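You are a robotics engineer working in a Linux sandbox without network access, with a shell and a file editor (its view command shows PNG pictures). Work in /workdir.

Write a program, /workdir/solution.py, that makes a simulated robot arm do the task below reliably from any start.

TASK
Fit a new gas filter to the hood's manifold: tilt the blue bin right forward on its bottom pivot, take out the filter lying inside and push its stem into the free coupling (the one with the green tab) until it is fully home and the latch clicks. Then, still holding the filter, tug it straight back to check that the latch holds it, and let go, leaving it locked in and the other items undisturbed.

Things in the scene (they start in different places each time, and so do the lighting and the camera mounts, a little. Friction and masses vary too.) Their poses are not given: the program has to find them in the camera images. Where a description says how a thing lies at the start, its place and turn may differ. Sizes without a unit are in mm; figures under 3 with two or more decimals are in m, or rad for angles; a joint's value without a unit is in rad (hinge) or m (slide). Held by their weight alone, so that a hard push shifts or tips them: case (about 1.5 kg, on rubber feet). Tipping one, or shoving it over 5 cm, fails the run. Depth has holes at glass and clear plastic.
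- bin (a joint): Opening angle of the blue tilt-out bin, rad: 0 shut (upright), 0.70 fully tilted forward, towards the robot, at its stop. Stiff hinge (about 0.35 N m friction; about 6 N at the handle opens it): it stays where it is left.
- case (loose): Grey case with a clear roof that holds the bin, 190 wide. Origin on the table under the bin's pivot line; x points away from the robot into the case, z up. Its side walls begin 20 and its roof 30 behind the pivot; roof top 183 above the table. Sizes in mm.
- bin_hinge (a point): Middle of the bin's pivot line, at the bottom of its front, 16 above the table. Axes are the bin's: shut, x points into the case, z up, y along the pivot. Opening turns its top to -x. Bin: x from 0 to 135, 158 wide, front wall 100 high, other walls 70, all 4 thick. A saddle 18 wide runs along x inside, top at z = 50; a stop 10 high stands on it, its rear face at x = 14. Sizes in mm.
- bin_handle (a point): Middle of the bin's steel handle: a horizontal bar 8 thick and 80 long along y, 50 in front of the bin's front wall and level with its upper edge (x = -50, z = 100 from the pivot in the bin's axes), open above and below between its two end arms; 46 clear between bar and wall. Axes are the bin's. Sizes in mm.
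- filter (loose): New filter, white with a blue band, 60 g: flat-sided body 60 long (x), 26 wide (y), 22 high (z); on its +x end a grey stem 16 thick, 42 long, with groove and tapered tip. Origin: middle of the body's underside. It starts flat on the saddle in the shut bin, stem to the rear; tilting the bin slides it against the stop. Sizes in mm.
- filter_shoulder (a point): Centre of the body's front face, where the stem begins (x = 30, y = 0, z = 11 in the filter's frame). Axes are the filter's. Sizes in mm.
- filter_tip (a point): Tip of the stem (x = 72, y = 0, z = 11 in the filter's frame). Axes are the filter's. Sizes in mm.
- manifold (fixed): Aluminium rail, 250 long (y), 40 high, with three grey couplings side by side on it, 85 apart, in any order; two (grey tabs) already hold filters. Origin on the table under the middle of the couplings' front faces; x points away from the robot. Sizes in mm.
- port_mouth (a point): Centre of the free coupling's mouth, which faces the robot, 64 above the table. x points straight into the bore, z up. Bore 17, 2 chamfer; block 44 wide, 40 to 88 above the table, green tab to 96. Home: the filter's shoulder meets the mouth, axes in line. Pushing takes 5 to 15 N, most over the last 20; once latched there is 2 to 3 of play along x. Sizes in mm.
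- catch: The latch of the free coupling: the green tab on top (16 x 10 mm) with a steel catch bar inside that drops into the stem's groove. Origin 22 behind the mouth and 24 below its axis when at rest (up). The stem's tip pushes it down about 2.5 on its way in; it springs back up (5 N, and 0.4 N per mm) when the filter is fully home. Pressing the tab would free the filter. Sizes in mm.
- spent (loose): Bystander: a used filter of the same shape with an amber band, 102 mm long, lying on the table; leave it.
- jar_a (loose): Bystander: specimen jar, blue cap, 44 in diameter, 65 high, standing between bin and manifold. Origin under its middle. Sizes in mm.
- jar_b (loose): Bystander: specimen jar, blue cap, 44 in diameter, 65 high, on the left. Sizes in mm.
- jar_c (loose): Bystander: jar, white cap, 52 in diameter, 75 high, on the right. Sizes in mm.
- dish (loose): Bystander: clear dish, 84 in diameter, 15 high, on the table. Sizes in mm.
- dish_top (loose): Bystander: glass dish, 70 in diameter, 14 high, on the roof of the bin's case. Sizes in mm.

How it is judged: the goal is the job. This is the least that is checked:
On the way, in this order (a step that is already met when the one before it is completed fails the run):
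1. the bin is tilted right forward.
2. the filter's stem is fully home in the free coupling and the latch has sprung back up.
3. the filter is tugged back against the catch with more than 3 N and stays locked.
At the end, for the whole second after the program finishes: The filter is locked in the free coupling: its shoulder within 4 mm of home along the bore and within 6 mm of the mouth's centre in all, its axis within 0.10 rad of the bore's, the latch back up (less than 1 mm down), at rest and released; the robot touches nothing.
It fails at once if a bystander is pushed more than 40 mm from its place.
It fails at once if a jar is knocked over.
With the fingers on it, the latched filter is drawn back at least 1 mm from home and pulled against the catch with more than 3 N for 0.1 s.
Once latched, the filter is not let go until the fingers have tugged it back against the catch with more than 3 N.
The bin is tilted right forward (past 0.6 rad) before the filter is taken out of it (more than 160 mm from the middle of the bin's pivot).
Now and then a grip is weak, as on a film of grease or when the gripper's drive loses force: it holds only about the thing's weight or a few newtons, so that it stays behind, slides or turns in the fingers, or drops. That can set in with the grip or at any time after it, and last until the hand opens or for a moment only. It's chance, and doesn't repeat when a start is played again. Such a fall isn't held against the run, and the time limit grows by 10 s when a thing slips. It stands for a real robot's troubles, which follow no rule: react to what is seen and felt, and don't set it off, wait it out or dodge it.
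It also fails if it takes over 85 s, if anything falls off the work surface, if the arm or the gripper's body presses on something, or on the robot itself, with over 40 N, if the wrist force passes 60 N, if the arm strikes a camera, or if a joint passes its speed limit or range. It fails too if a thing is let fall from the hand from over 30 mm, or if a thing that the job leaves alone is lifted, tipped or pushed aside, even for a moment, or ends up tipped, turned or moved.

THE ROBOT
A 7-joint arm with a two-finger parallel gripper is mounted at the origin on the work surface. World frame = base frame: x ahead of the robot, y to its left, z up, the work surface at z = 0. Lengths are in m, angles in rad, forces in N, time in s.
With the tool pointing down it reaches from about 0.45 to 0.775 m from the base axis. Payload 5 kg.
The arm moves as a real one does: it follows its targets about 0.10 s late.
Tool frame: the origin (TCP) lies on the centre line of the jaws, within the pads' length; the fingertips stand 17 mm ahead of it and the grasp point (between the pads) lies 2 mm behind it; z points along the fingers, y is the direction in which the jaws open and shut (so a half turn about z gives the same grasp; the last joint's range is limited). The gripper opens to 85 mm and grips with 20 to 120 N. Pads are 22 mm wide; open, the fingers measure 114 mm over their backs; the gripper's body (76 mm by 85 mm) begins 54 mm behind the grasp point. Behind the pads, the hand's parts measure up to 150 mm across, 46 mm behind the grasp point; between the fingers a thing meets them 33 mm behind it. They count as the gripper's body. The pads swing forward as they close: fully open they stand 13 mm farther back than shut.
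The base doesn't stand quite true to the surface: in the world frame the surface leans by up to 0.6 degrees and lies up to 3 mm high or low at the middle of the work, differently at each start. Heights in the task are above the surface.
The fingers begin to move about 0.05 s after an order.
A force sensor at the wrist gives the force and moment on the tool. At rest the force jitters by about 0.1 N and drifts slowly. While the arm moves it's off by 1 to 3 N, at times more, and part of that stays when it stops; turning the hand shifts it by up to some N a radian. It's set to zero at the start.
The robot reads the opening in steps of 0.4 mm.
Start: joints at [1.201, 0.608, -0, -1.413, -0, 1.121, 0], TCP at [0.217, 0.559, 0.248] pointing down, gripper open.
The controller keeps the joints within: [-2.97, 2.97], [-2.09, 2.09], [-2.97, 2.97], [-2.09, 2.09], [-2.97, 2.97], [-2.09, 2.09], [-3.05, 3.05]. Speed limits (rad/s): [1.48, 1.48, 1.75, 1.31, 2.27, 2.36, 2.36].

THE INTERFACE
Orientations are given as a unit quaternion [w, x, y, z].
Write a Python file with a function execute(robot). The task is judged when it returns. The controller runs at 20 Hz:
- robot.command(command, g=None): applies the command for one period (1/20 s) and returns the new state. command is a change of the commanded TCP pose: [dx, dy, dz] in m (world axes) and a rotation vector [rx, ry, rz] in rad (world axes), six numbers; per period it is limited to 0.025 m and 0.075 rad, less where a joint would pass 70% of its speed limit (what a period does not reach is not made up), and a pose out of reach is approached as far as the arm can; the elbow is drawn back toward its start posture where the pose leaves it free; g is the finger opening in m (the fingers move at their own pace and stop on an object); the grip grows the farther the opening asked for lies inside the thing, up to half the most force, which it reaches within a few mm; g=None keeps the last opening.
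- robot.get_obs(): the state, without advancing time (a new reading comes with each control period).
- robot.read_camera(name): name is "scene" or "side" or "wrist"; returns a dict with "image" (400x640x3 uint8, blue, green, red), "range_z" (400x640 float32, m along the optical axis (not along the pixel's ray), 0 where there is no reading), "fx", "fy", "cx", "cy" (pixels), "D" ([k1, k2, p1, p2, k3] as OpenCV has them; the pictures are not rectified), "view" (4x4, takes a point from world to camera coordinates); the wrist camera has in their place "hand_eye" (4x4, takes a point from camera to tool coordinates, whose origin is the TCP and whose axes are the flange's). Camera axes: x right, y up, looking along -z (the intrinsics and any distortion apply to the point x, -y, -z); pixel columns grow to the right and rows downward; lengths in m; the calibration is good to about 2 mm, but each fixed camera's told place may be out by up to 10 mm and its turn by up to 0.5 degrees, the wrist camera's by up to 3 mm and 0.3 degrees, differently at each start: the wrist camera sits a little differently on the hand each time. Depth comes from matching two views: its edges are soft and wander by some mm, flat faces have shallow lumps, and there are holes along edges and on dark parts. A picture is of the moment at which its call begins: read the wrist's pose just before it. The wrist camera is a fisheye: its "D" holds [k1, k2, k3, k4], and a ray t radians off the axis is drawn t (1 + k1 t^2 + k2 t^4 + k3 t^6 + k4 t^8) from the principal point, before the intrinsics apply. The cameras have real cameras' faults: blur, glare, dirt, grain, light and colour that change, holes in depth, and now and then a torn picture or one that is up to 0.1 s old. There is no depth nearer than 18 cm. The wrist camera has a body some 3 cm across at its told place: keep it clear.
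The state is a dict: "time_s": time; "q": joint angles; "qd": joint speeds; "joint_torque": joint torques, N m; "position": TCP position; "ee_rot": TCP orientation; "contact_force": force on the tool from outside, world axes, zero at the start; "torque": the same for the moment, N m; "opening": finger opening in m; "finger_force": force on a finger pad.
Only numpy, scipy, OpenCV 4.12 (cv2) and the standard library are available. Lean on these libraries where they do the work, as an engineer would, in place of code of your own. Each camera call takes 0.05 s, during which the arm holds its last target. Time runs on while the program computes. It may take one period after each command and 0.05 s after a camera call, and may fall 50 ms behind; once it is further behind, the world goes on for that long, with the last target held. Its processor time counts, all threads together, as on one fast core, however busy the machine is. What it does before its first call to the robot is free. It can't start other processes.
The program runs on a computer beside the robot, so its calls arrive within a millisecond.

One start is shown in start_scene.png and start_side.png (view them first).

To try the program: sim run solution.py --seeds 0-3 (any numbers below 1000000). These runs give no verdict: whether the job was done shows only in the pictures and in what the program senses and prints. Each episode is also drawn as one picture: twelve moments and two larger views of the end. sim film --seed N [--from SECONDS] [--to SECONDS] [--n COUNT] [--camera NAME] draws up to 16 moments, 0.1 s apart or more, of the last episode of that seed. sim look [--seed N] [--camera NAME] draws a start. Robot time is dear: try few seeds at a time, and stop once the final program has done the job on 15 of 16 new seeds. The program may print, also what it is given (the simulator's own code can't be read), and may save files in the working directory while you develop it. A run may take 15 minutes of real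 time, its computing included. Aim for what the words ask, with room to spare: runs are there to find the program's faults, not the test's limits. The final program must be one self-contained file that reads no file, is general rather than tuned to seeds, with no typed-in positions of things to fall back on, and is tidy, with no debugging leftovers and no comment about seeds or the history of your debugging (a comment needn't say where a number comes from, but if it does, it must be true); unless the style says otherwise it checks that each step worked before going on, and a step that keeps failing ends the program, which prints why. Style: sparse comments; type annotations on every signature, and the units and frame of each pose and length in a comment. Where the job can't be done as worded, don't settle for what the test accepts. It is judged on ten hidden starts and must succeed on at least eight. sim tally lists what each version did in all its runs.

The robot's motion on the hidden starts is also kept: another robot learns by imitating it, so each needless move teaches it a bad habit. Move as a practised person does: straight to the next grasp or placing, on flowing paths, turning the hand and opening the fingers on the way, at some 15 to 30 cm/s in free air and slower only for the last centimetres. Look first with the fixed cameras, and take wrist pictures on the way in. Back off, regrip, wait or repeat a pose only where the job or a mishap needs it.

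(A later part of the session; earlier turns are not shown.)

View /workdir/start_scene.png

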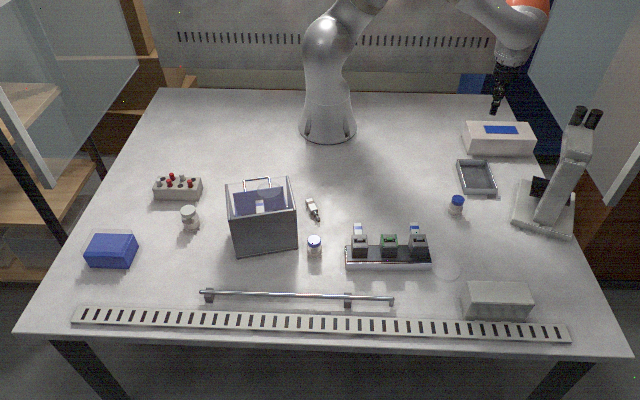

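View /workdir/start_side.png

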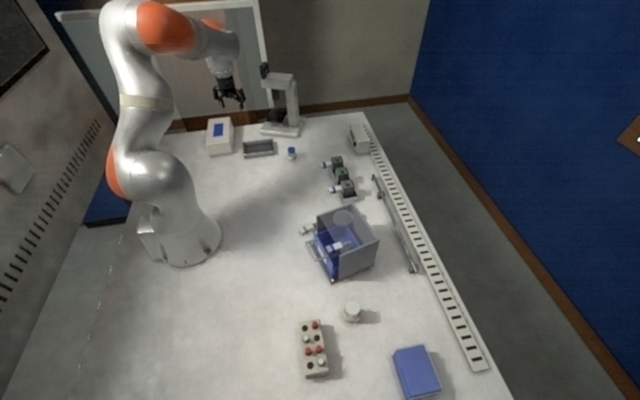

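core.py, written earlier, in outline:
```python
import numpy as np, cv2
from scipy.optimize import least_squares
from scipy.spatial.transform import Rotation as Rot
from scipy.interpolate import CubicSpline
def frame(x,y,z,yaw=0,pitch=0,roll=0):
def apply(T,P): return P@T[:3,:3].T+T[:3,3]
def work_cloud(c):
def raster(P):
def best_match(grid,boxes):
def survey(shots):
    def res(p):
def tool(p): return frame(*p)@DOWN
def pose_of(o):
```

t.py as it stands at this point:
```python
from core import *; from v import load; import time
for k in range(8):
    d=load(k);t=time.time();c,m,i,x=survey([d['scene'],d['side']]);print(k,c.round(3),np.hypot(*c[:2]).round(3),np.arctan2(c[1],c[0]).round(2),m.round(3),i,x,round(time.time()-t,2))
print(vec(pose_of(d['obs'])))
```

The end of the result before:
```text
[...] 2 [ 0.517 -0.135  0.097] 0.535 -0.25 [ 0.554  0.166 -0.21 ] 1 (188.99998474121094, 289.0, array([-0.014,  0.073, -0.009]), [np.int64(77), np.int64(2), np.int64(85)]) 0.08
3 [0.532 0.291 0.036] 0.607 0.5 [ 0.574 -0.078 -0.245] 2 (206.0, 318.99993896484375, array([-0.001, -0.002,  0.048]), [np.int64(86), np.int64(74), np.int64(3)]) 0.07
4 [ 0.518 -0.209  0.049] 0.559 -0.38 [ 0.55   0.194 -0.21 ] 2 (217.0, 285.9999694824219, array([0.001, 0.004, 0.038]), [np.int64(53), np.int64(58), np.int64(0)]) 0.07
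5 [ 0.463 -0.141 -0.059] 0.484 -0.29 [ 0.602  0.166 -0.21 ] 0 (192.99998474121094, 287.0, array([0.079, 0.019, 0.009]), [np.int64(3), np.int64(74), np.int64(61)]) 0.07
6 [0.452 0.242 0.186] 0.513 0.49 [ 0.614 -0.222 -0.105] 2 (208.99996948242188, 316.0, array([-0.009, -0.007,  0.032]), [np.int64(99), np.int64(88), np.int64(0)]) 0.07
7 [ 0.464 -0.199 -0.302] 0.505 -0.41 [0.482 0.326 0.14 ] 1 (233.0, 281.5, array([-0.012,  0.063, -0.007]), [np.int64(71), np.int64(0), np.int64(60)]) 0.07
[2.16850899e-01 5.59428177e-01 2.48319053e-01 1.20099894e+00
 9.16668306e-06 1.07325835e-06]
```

```bash
cd /workdir; sim run p2.py --seeds 5; sim run p2.py --seeds 1; python3 -c "
import pickle,cv2,numpy as np
for k in (0,1):
    d=pickle.load(open(f'data/w{k}.pkl','rb'));I=[p[1]['image'] for p in d['pics']]
    cv2.imwrite('ab'[k]+'.png',cv2.resize(np.vstack([np.hstack(I[i:i+2]) for i in (0,2,4)]),None,fx=1.5,fy=1.5,interpolation=cv2.INTER_CUBIC))
"; ls pics
```

View /workdir/a.png

View /workdir/b.png

```text
seed 5: ran (13.15 s, 0.05 s of it while the program computed)
  peaks (forces smoothed over 0.04 s; joint_speed as a share of its limit): {'wrist_N': 1.56, 'joint_speed': 0.39}
  printed:
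    [-0. -0. -0.  0. -0. -0.] [ 0.69  0.52 -0.19 -1.51  0.1   1.12  0.08] [ 0.3 -0.  -0.1]
    [-0. -0. -0.  0.  0. -0.] [-0.03  0.26 -0.34 -1.99  0.16  0.82 -0.4 ] [ 0.5 -0.2  0. ]
    [-0.     -0.      0.     -0.0001  0.     -0.    ] [-0.11  0.39 -0.25 -2.03  0.21  0.64 -0.44] [ 0.7 -0.4 -0.1]
    [-0. -0. -0.  0.  0. -0.] [ 0.26  0.4  -0.06 -1.76  0.07  1.07  0.38] [ 0.8 -0.4  0.2]
    [-0. -0. -0. -0. -0. -0.] [ 0.15  0.72  0.   -1.59  0.13  1.15  0.29] [ 0.8 -0.4 -0. ]
    [-0.     -0.      0.      0.      0.0001 -0.    ] [ 0.13  0.81  0.02 -1.56  0.11  1.08  0.29] [ 0.6 -0.3  0. ]
seed 5 drawn, picture: /workdir/pics/film_9_5.png
1 run
seed 1: ran (13.15 s, 0.05 s of it while the program computed)
  peaks (forces smoothed over 0.04 s; joint_speed as a share of its limit): {'wrist_N': 1.55, 'joint_speed': 0.46}
  printed:
    [ 0. -0. -0.  0. -0. -0.] [ 0.69  0.52 -0.19 -1.51  0.1   1.12  0.08] [-0.5  0.1  0.1]
    [-0. -0. -0. -0.  0.  0.] [-0.24  0.42 -0.25 -1.76  0.19  0.9  -0.64] [-0.7  0.1 -0.1]
    [-0. -0. -0. -0.  0.  0.] [-0.33  0.53 -0.14 -1.8   0.17  0.74 -0.62] [-0.7  0.2 -0. ]
    [-0. -0. -0.  0.  0.  0.] [ 0.51  0.53  0.08 -1.58  0.03  1.11  0.77] [-0.7  0.2  0. ]
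    [-0.      0.     -0.      0.0001  0.     -0.    ] [ 0.4   0.8   0.11 -1.43  0.14  1.17  0.63] [-0.5  0.3 -0. ]
    [-0.      0.      0.      0.      0.0001 -0.    ] [ 0.4   0.89  0.11 -1.41  0.14  1.11  0.61] [-0.6  0.1  0. ]
seed 1 drawn, picture: /workdir/pics/film_10_1.png
1 run
film_10_1.png
film_9_5.png
```

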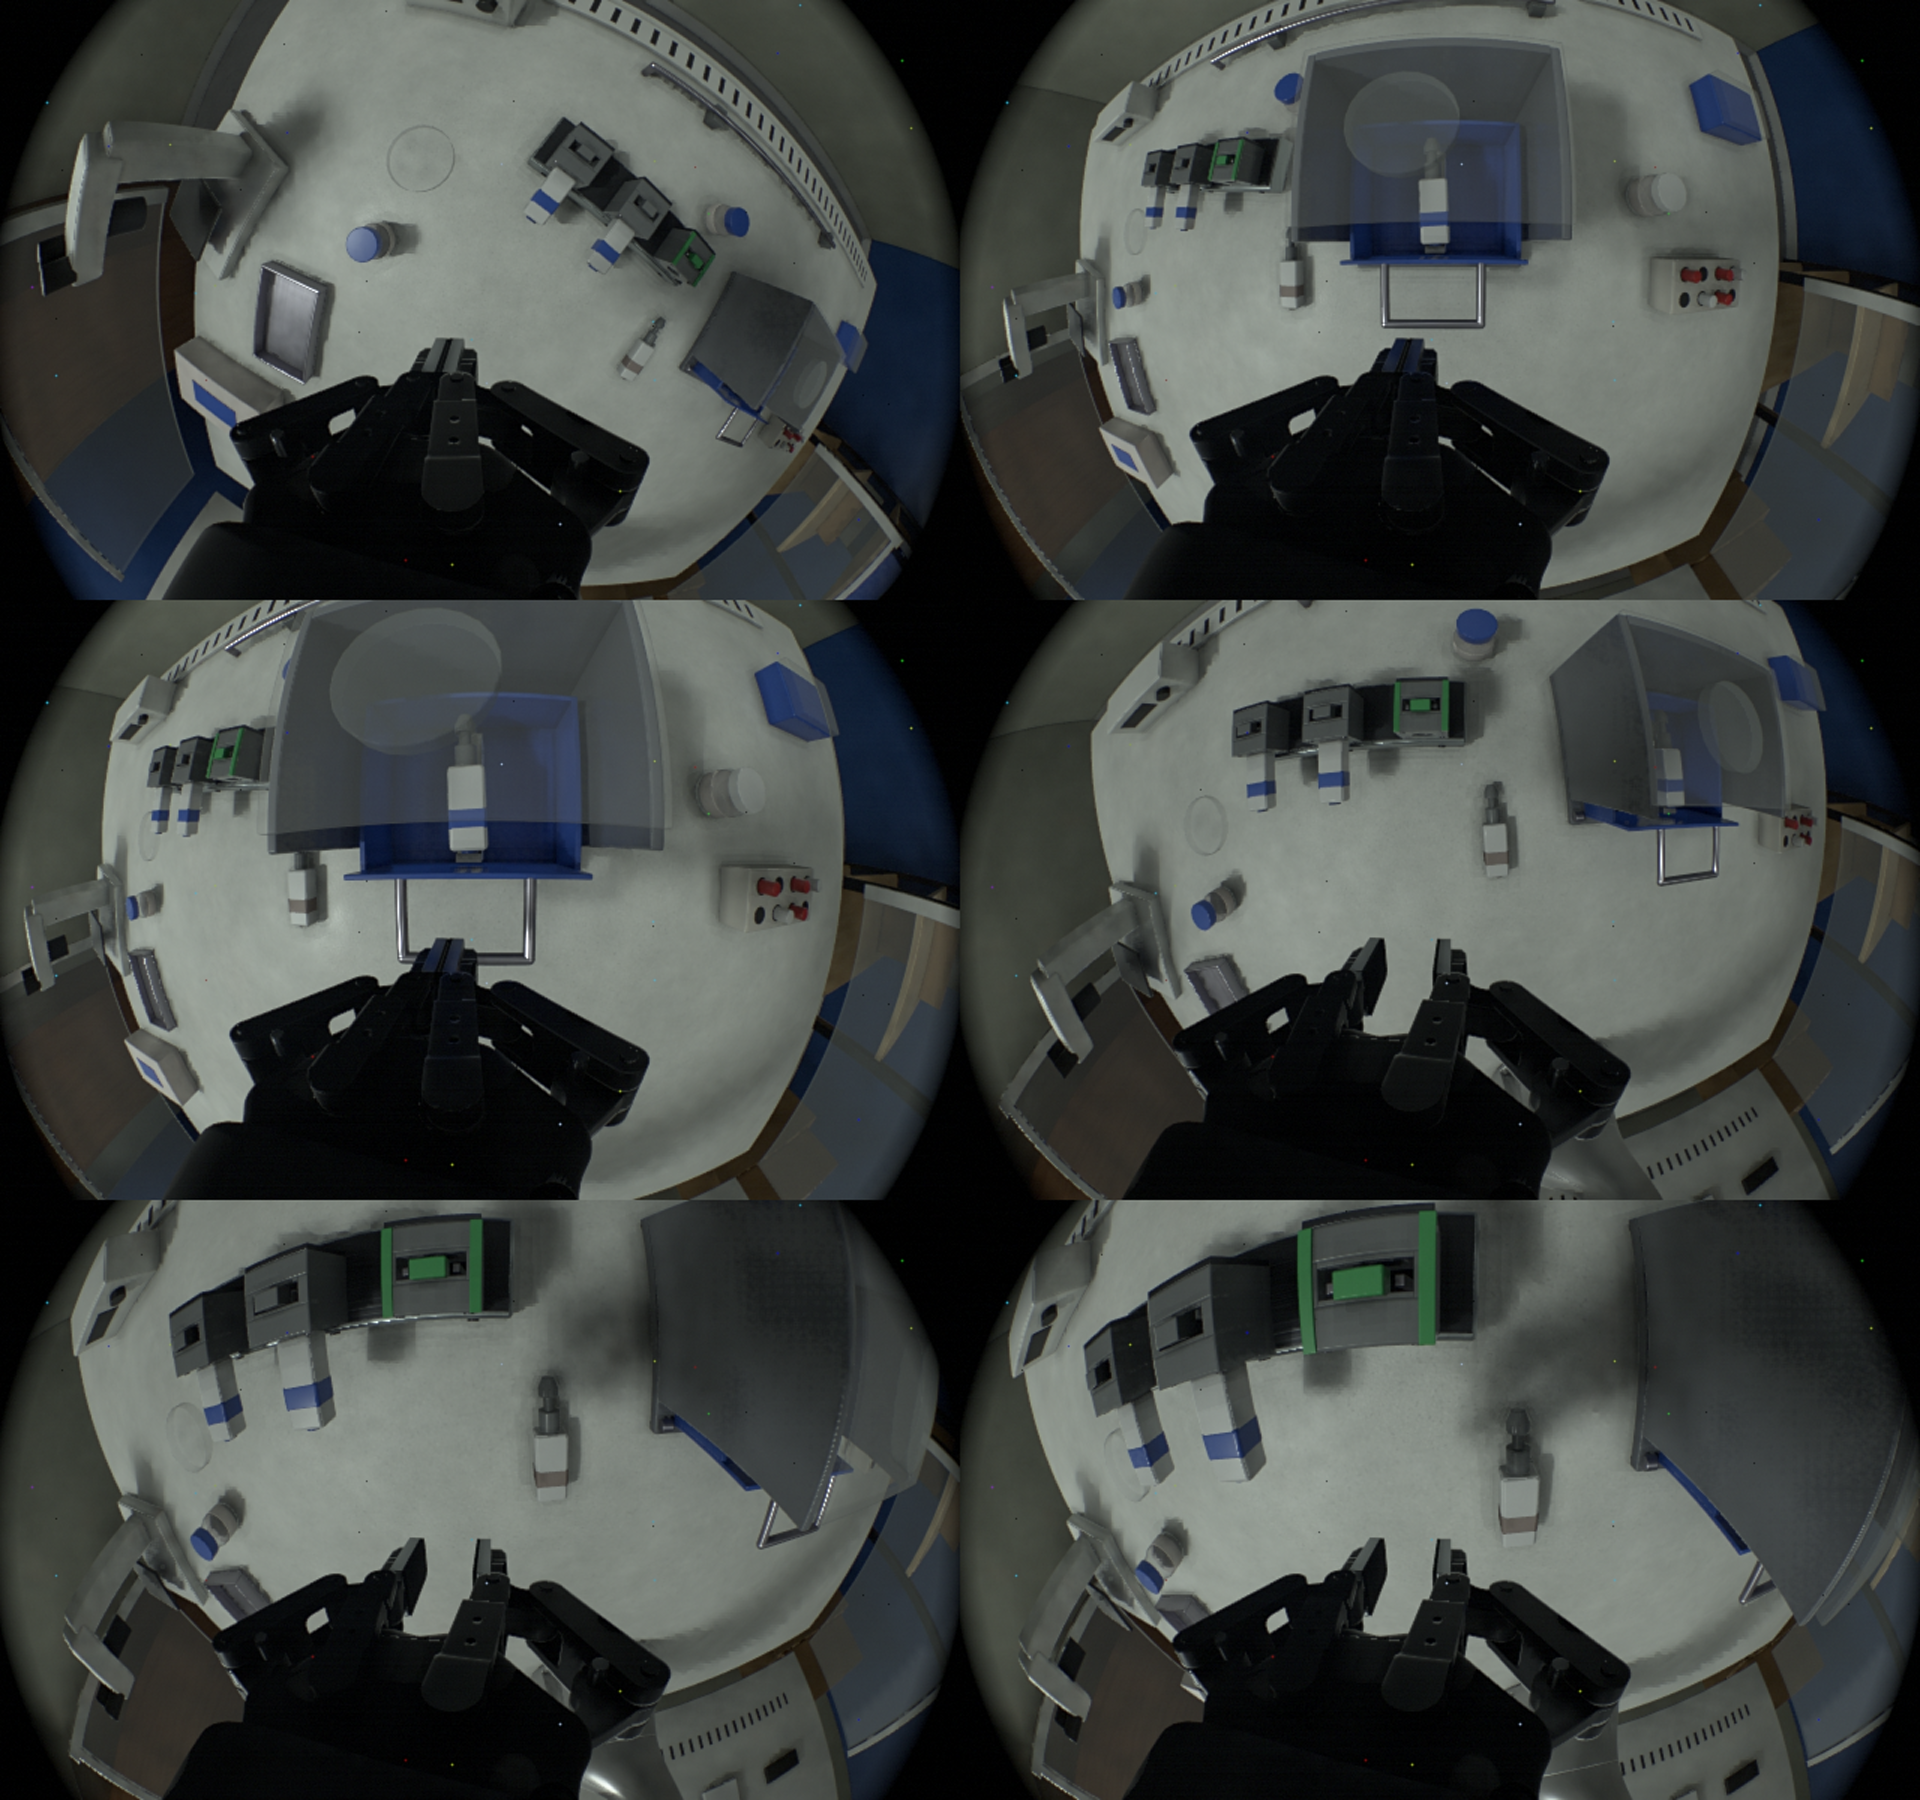

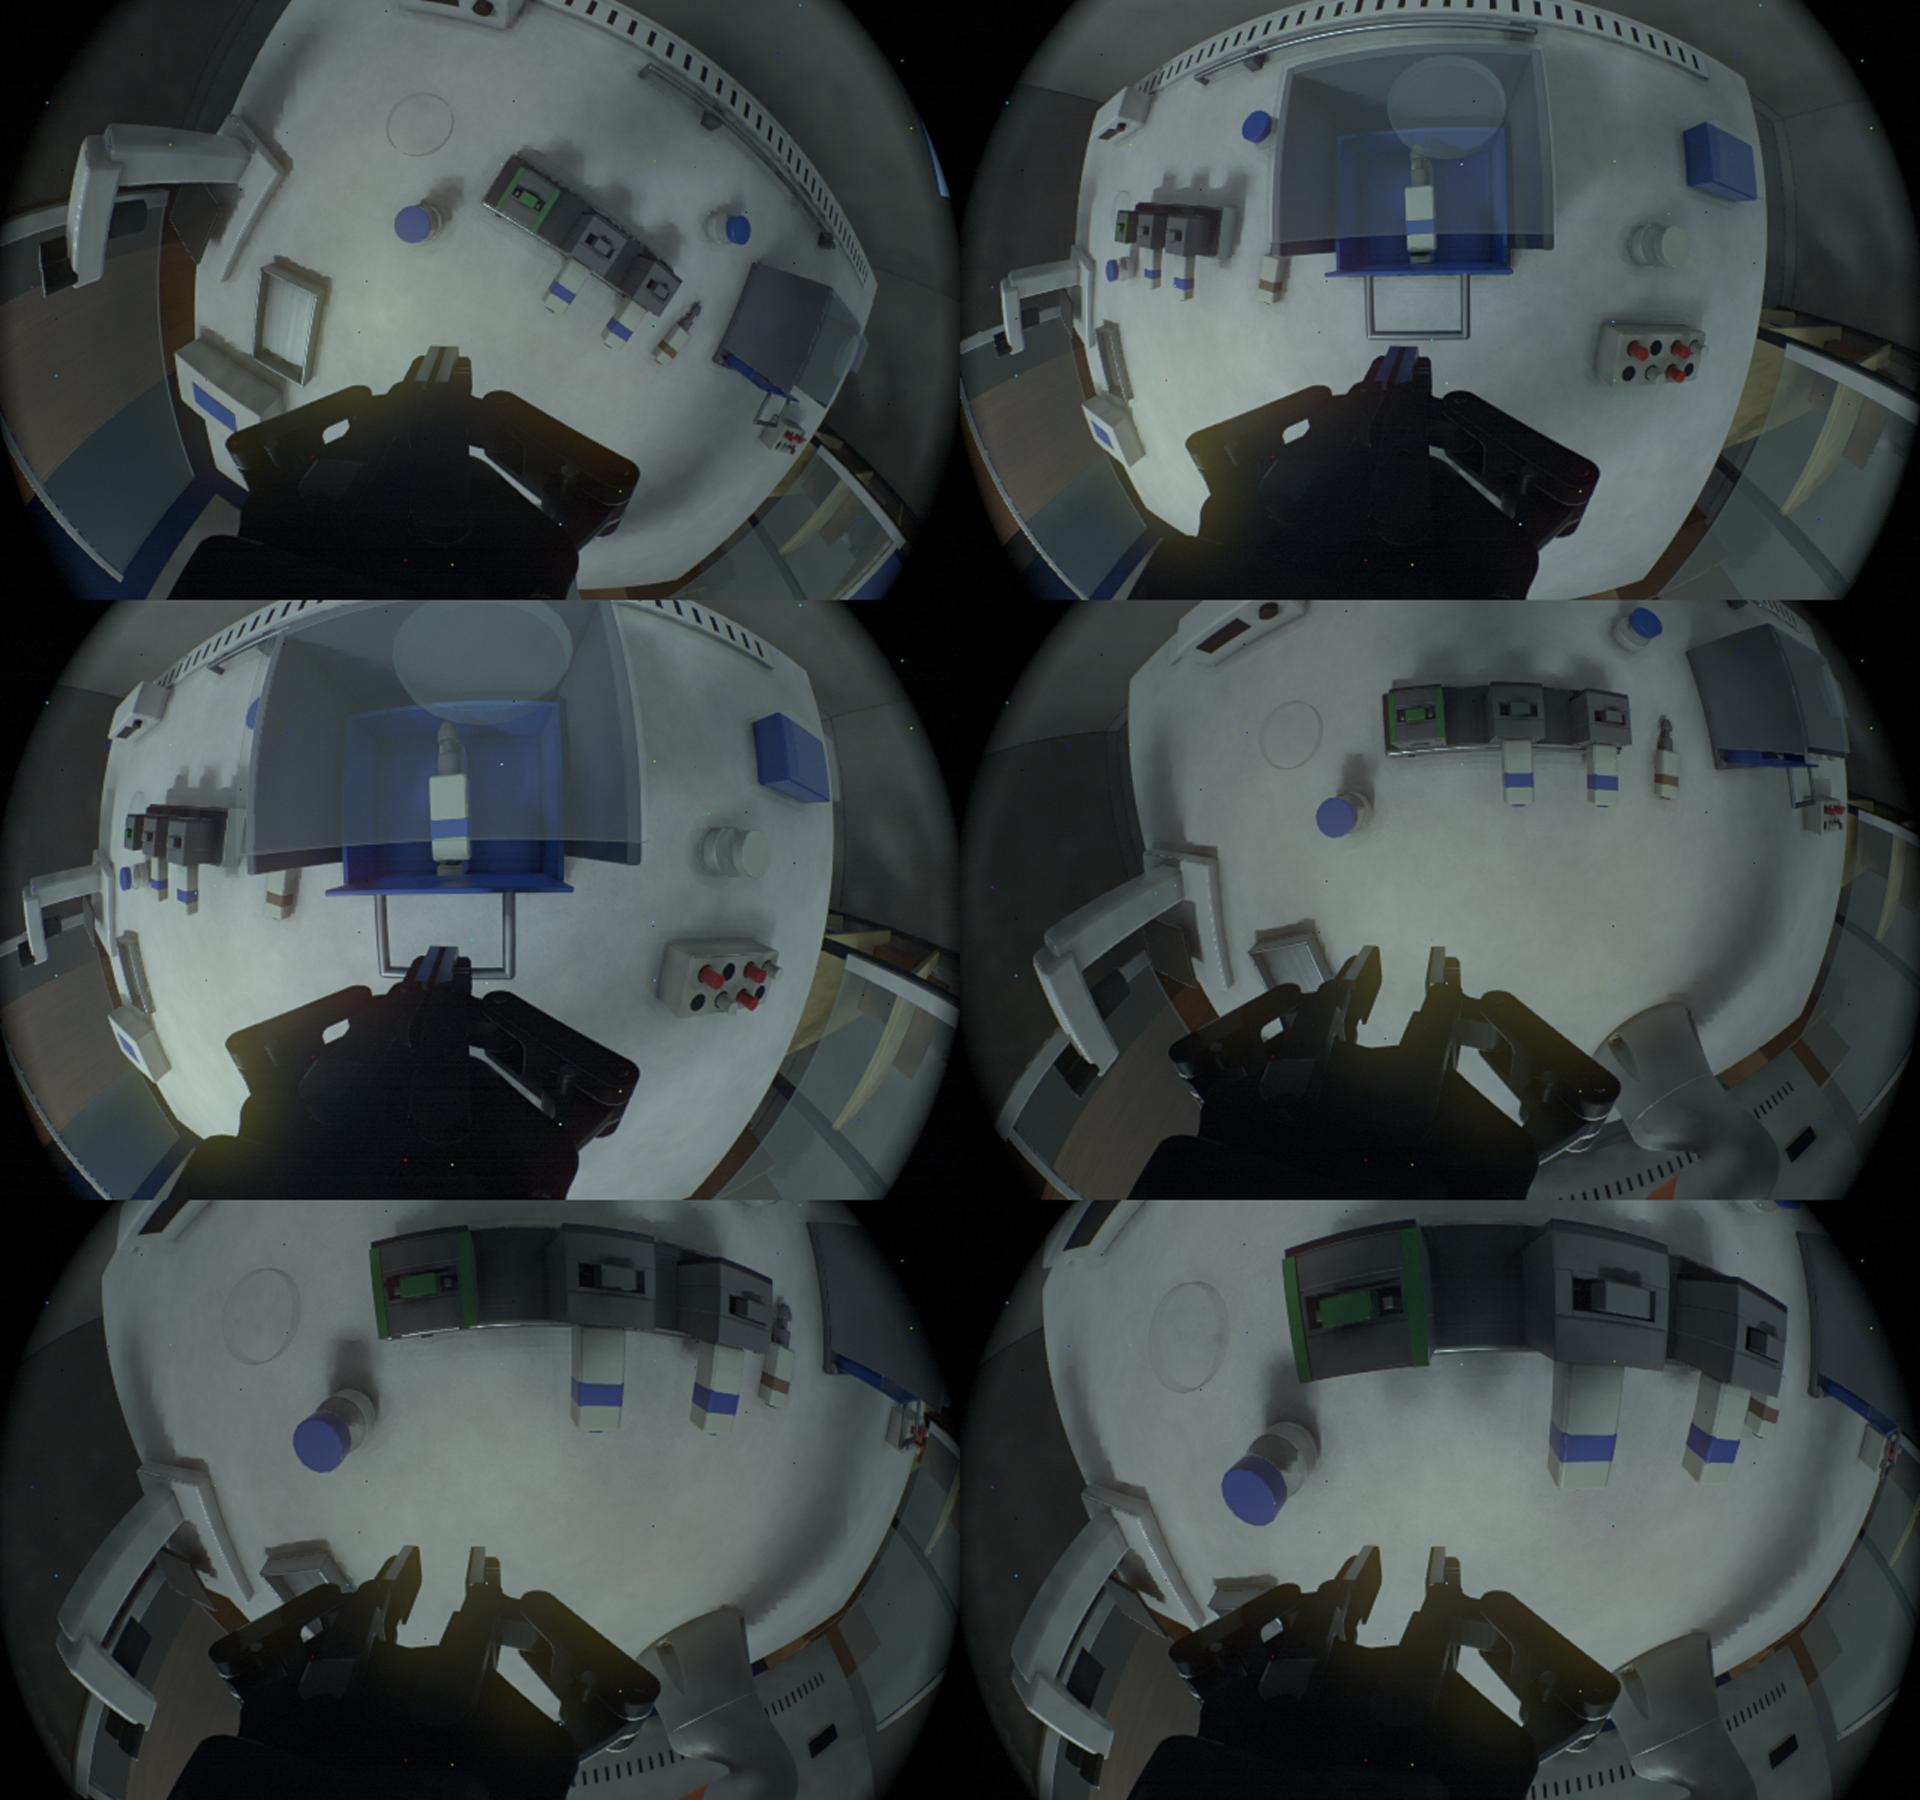

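```bash
cd /workdir; cat >> core.py <<'E'
FLIP=np.diag([1.,-1,-1,1])
def project(c,Pc):
    r=np.hypot(Pc[...,0],Pc[...,1])+1e-12;t=np.arctan2(r,Pc[...,2]);t2=t*t;k=c['D']
    s=t*(1+t2*(k[0]+t2*(k[1]+t2*(k[2]+t2*k[3]))))/r
    return np.stack([c['cx']+c['fx']*s*Pc[...,0],c['cy']+c['fy']*s*Pc[...,1]],-1)
def ortho(o,c,T,xr,yr,z,res=.00025,grid=True):
    X,Y=np.meshgrid(np.arange(xr[1],xr[0],-res),np.arange(yr[1],yr[0],-res),indexing='ij')
    uv=project(c,apply(np.linalg.inv(pose_of(o)@c['hand_eye']@FLIP)@T,np.stack([X,Y,X*0+z],-1))).astype(np.float32)
    im=cv2.convertScaleAbs(cv2.remap(c['image'],uv[...,0],uv[...,1],cv2.INTER_CUBIC),alpha=1.7)
    if grid:
        s=int(round(.01/res));im[::s,::4]=(0,255,255);im[::4,::s]=(0,255,255)
    return im
E
cat > t.py <<'E'
from core import *;import pickle
R=[];R2=[]
for k in (0,1):
    d=pickle.load(open(f'data/w{k}.pkl','rb'));c,m,i=d['c'],d['m'],d['i'];C=frame(c[0],c[1],0,c[2]);M=frame(m[0],m[1],0,m[2])@frame(0,(i-1)*.085,0)
    R.append(np.hstack([ortho(*d['pics'][j],C,(-.07,.13),(-.1,.1),z) for j,z in((2,.116),(2,.088))]))
    R2.append(np.hstack([ortho(*d['pics'][j],M,(-.08,.07),(-.05,.05),.088,.0002) for j in(3,4,5)]+[ortho(*d['pics'][4],M@frame(0,.085*(1 if i==0 else -1),0),(-.08,.07),(-.04,.04),.075,.0002)]))
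cv2.imwrite('a.png',np.vstack(R));cv2.imwrite('b.png',np.vstack(R2))
z=[cv2.applyColorMap(np.clip(p[1]['range_z']*500,0,255).astype(np.uint8),cv2.COLORMAP_TURBO) for p in d['pics']]
cv2.imwrite('c.png',np.vstack([np.hstack(z[i:i+2]) for i in (0,2,4)]))
for p,o in d['log'][:40:3]: print((vec(pose_of(o))-p).round(4),o['contact_force'].round(1),o['opening'])
E
python3 t.py
```

View /workdir/a.png

View /workdir/b.png

View /workdir/c.png

```text
[-0.0007  0.0007 -0.0001  0.0022 -0.      0.    ] [-0.2  0.2 -0.1] 0.085352
[-0.0075  0.0073 -0.0007  0.0226  0.0001  0.0002] [-1.3  1.3  0.2] 0.066176
[-0.0139  0.0137 -0.0012  0.0421  0.      0.0001] [-1.2  2.   0.5] 0.043991999999999996
[-0.0186  0.0185 -0.0015  0.0568  0.      0.    ] [-0.7  0.9 -1.1] 0.020304
[-0.0216  0.0216 -0.0018  0.0664  0.     -0.    ] [-0.9 -0.1  0.1] 0.000376
[-0.0231  0.0231 -0.0019  0.0709  0.     -0.    ] [-0.2  0.3 -0.1] 0.0
[-0.0228  0.023  -0.0018  0.0704 -0.0001 -0.    ] [-1.3  0.1 -0. ] 0.0
[-0.0211  0.0212 -0.0017  0.0649 -0.     -0.    ] [ 0.  -0.2  0.2] 0.0
[-0.0177  0.0177 -0.0015  0.0543 -0.     -0.0001] [ 1.  -0.2 -0.4] 0.0
[-0.0126  0.0126 -0.001   0.0387 -0.0001 -0.0001] [ 0.3 -0.3  0.2] 0.0
[-0.0059  0.0059 -0.0005  0.0182 -0.0001 -0.0001] [ 0.1 -1.4 -0.2] 0.0
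[-0.0004  0.0003 -0.      0.0012 -0.0001 -0.0001] [ 0.  -0.3  0.4] 0.0
[ 0.  0. -0.  0. -0. -0.] [-0.5 -0.   0. ] 0.0
[0.     0.0033 0.0002 0.0023 0.0006 0.    ] [-0.3  1.2 -0.2] 0.0
```

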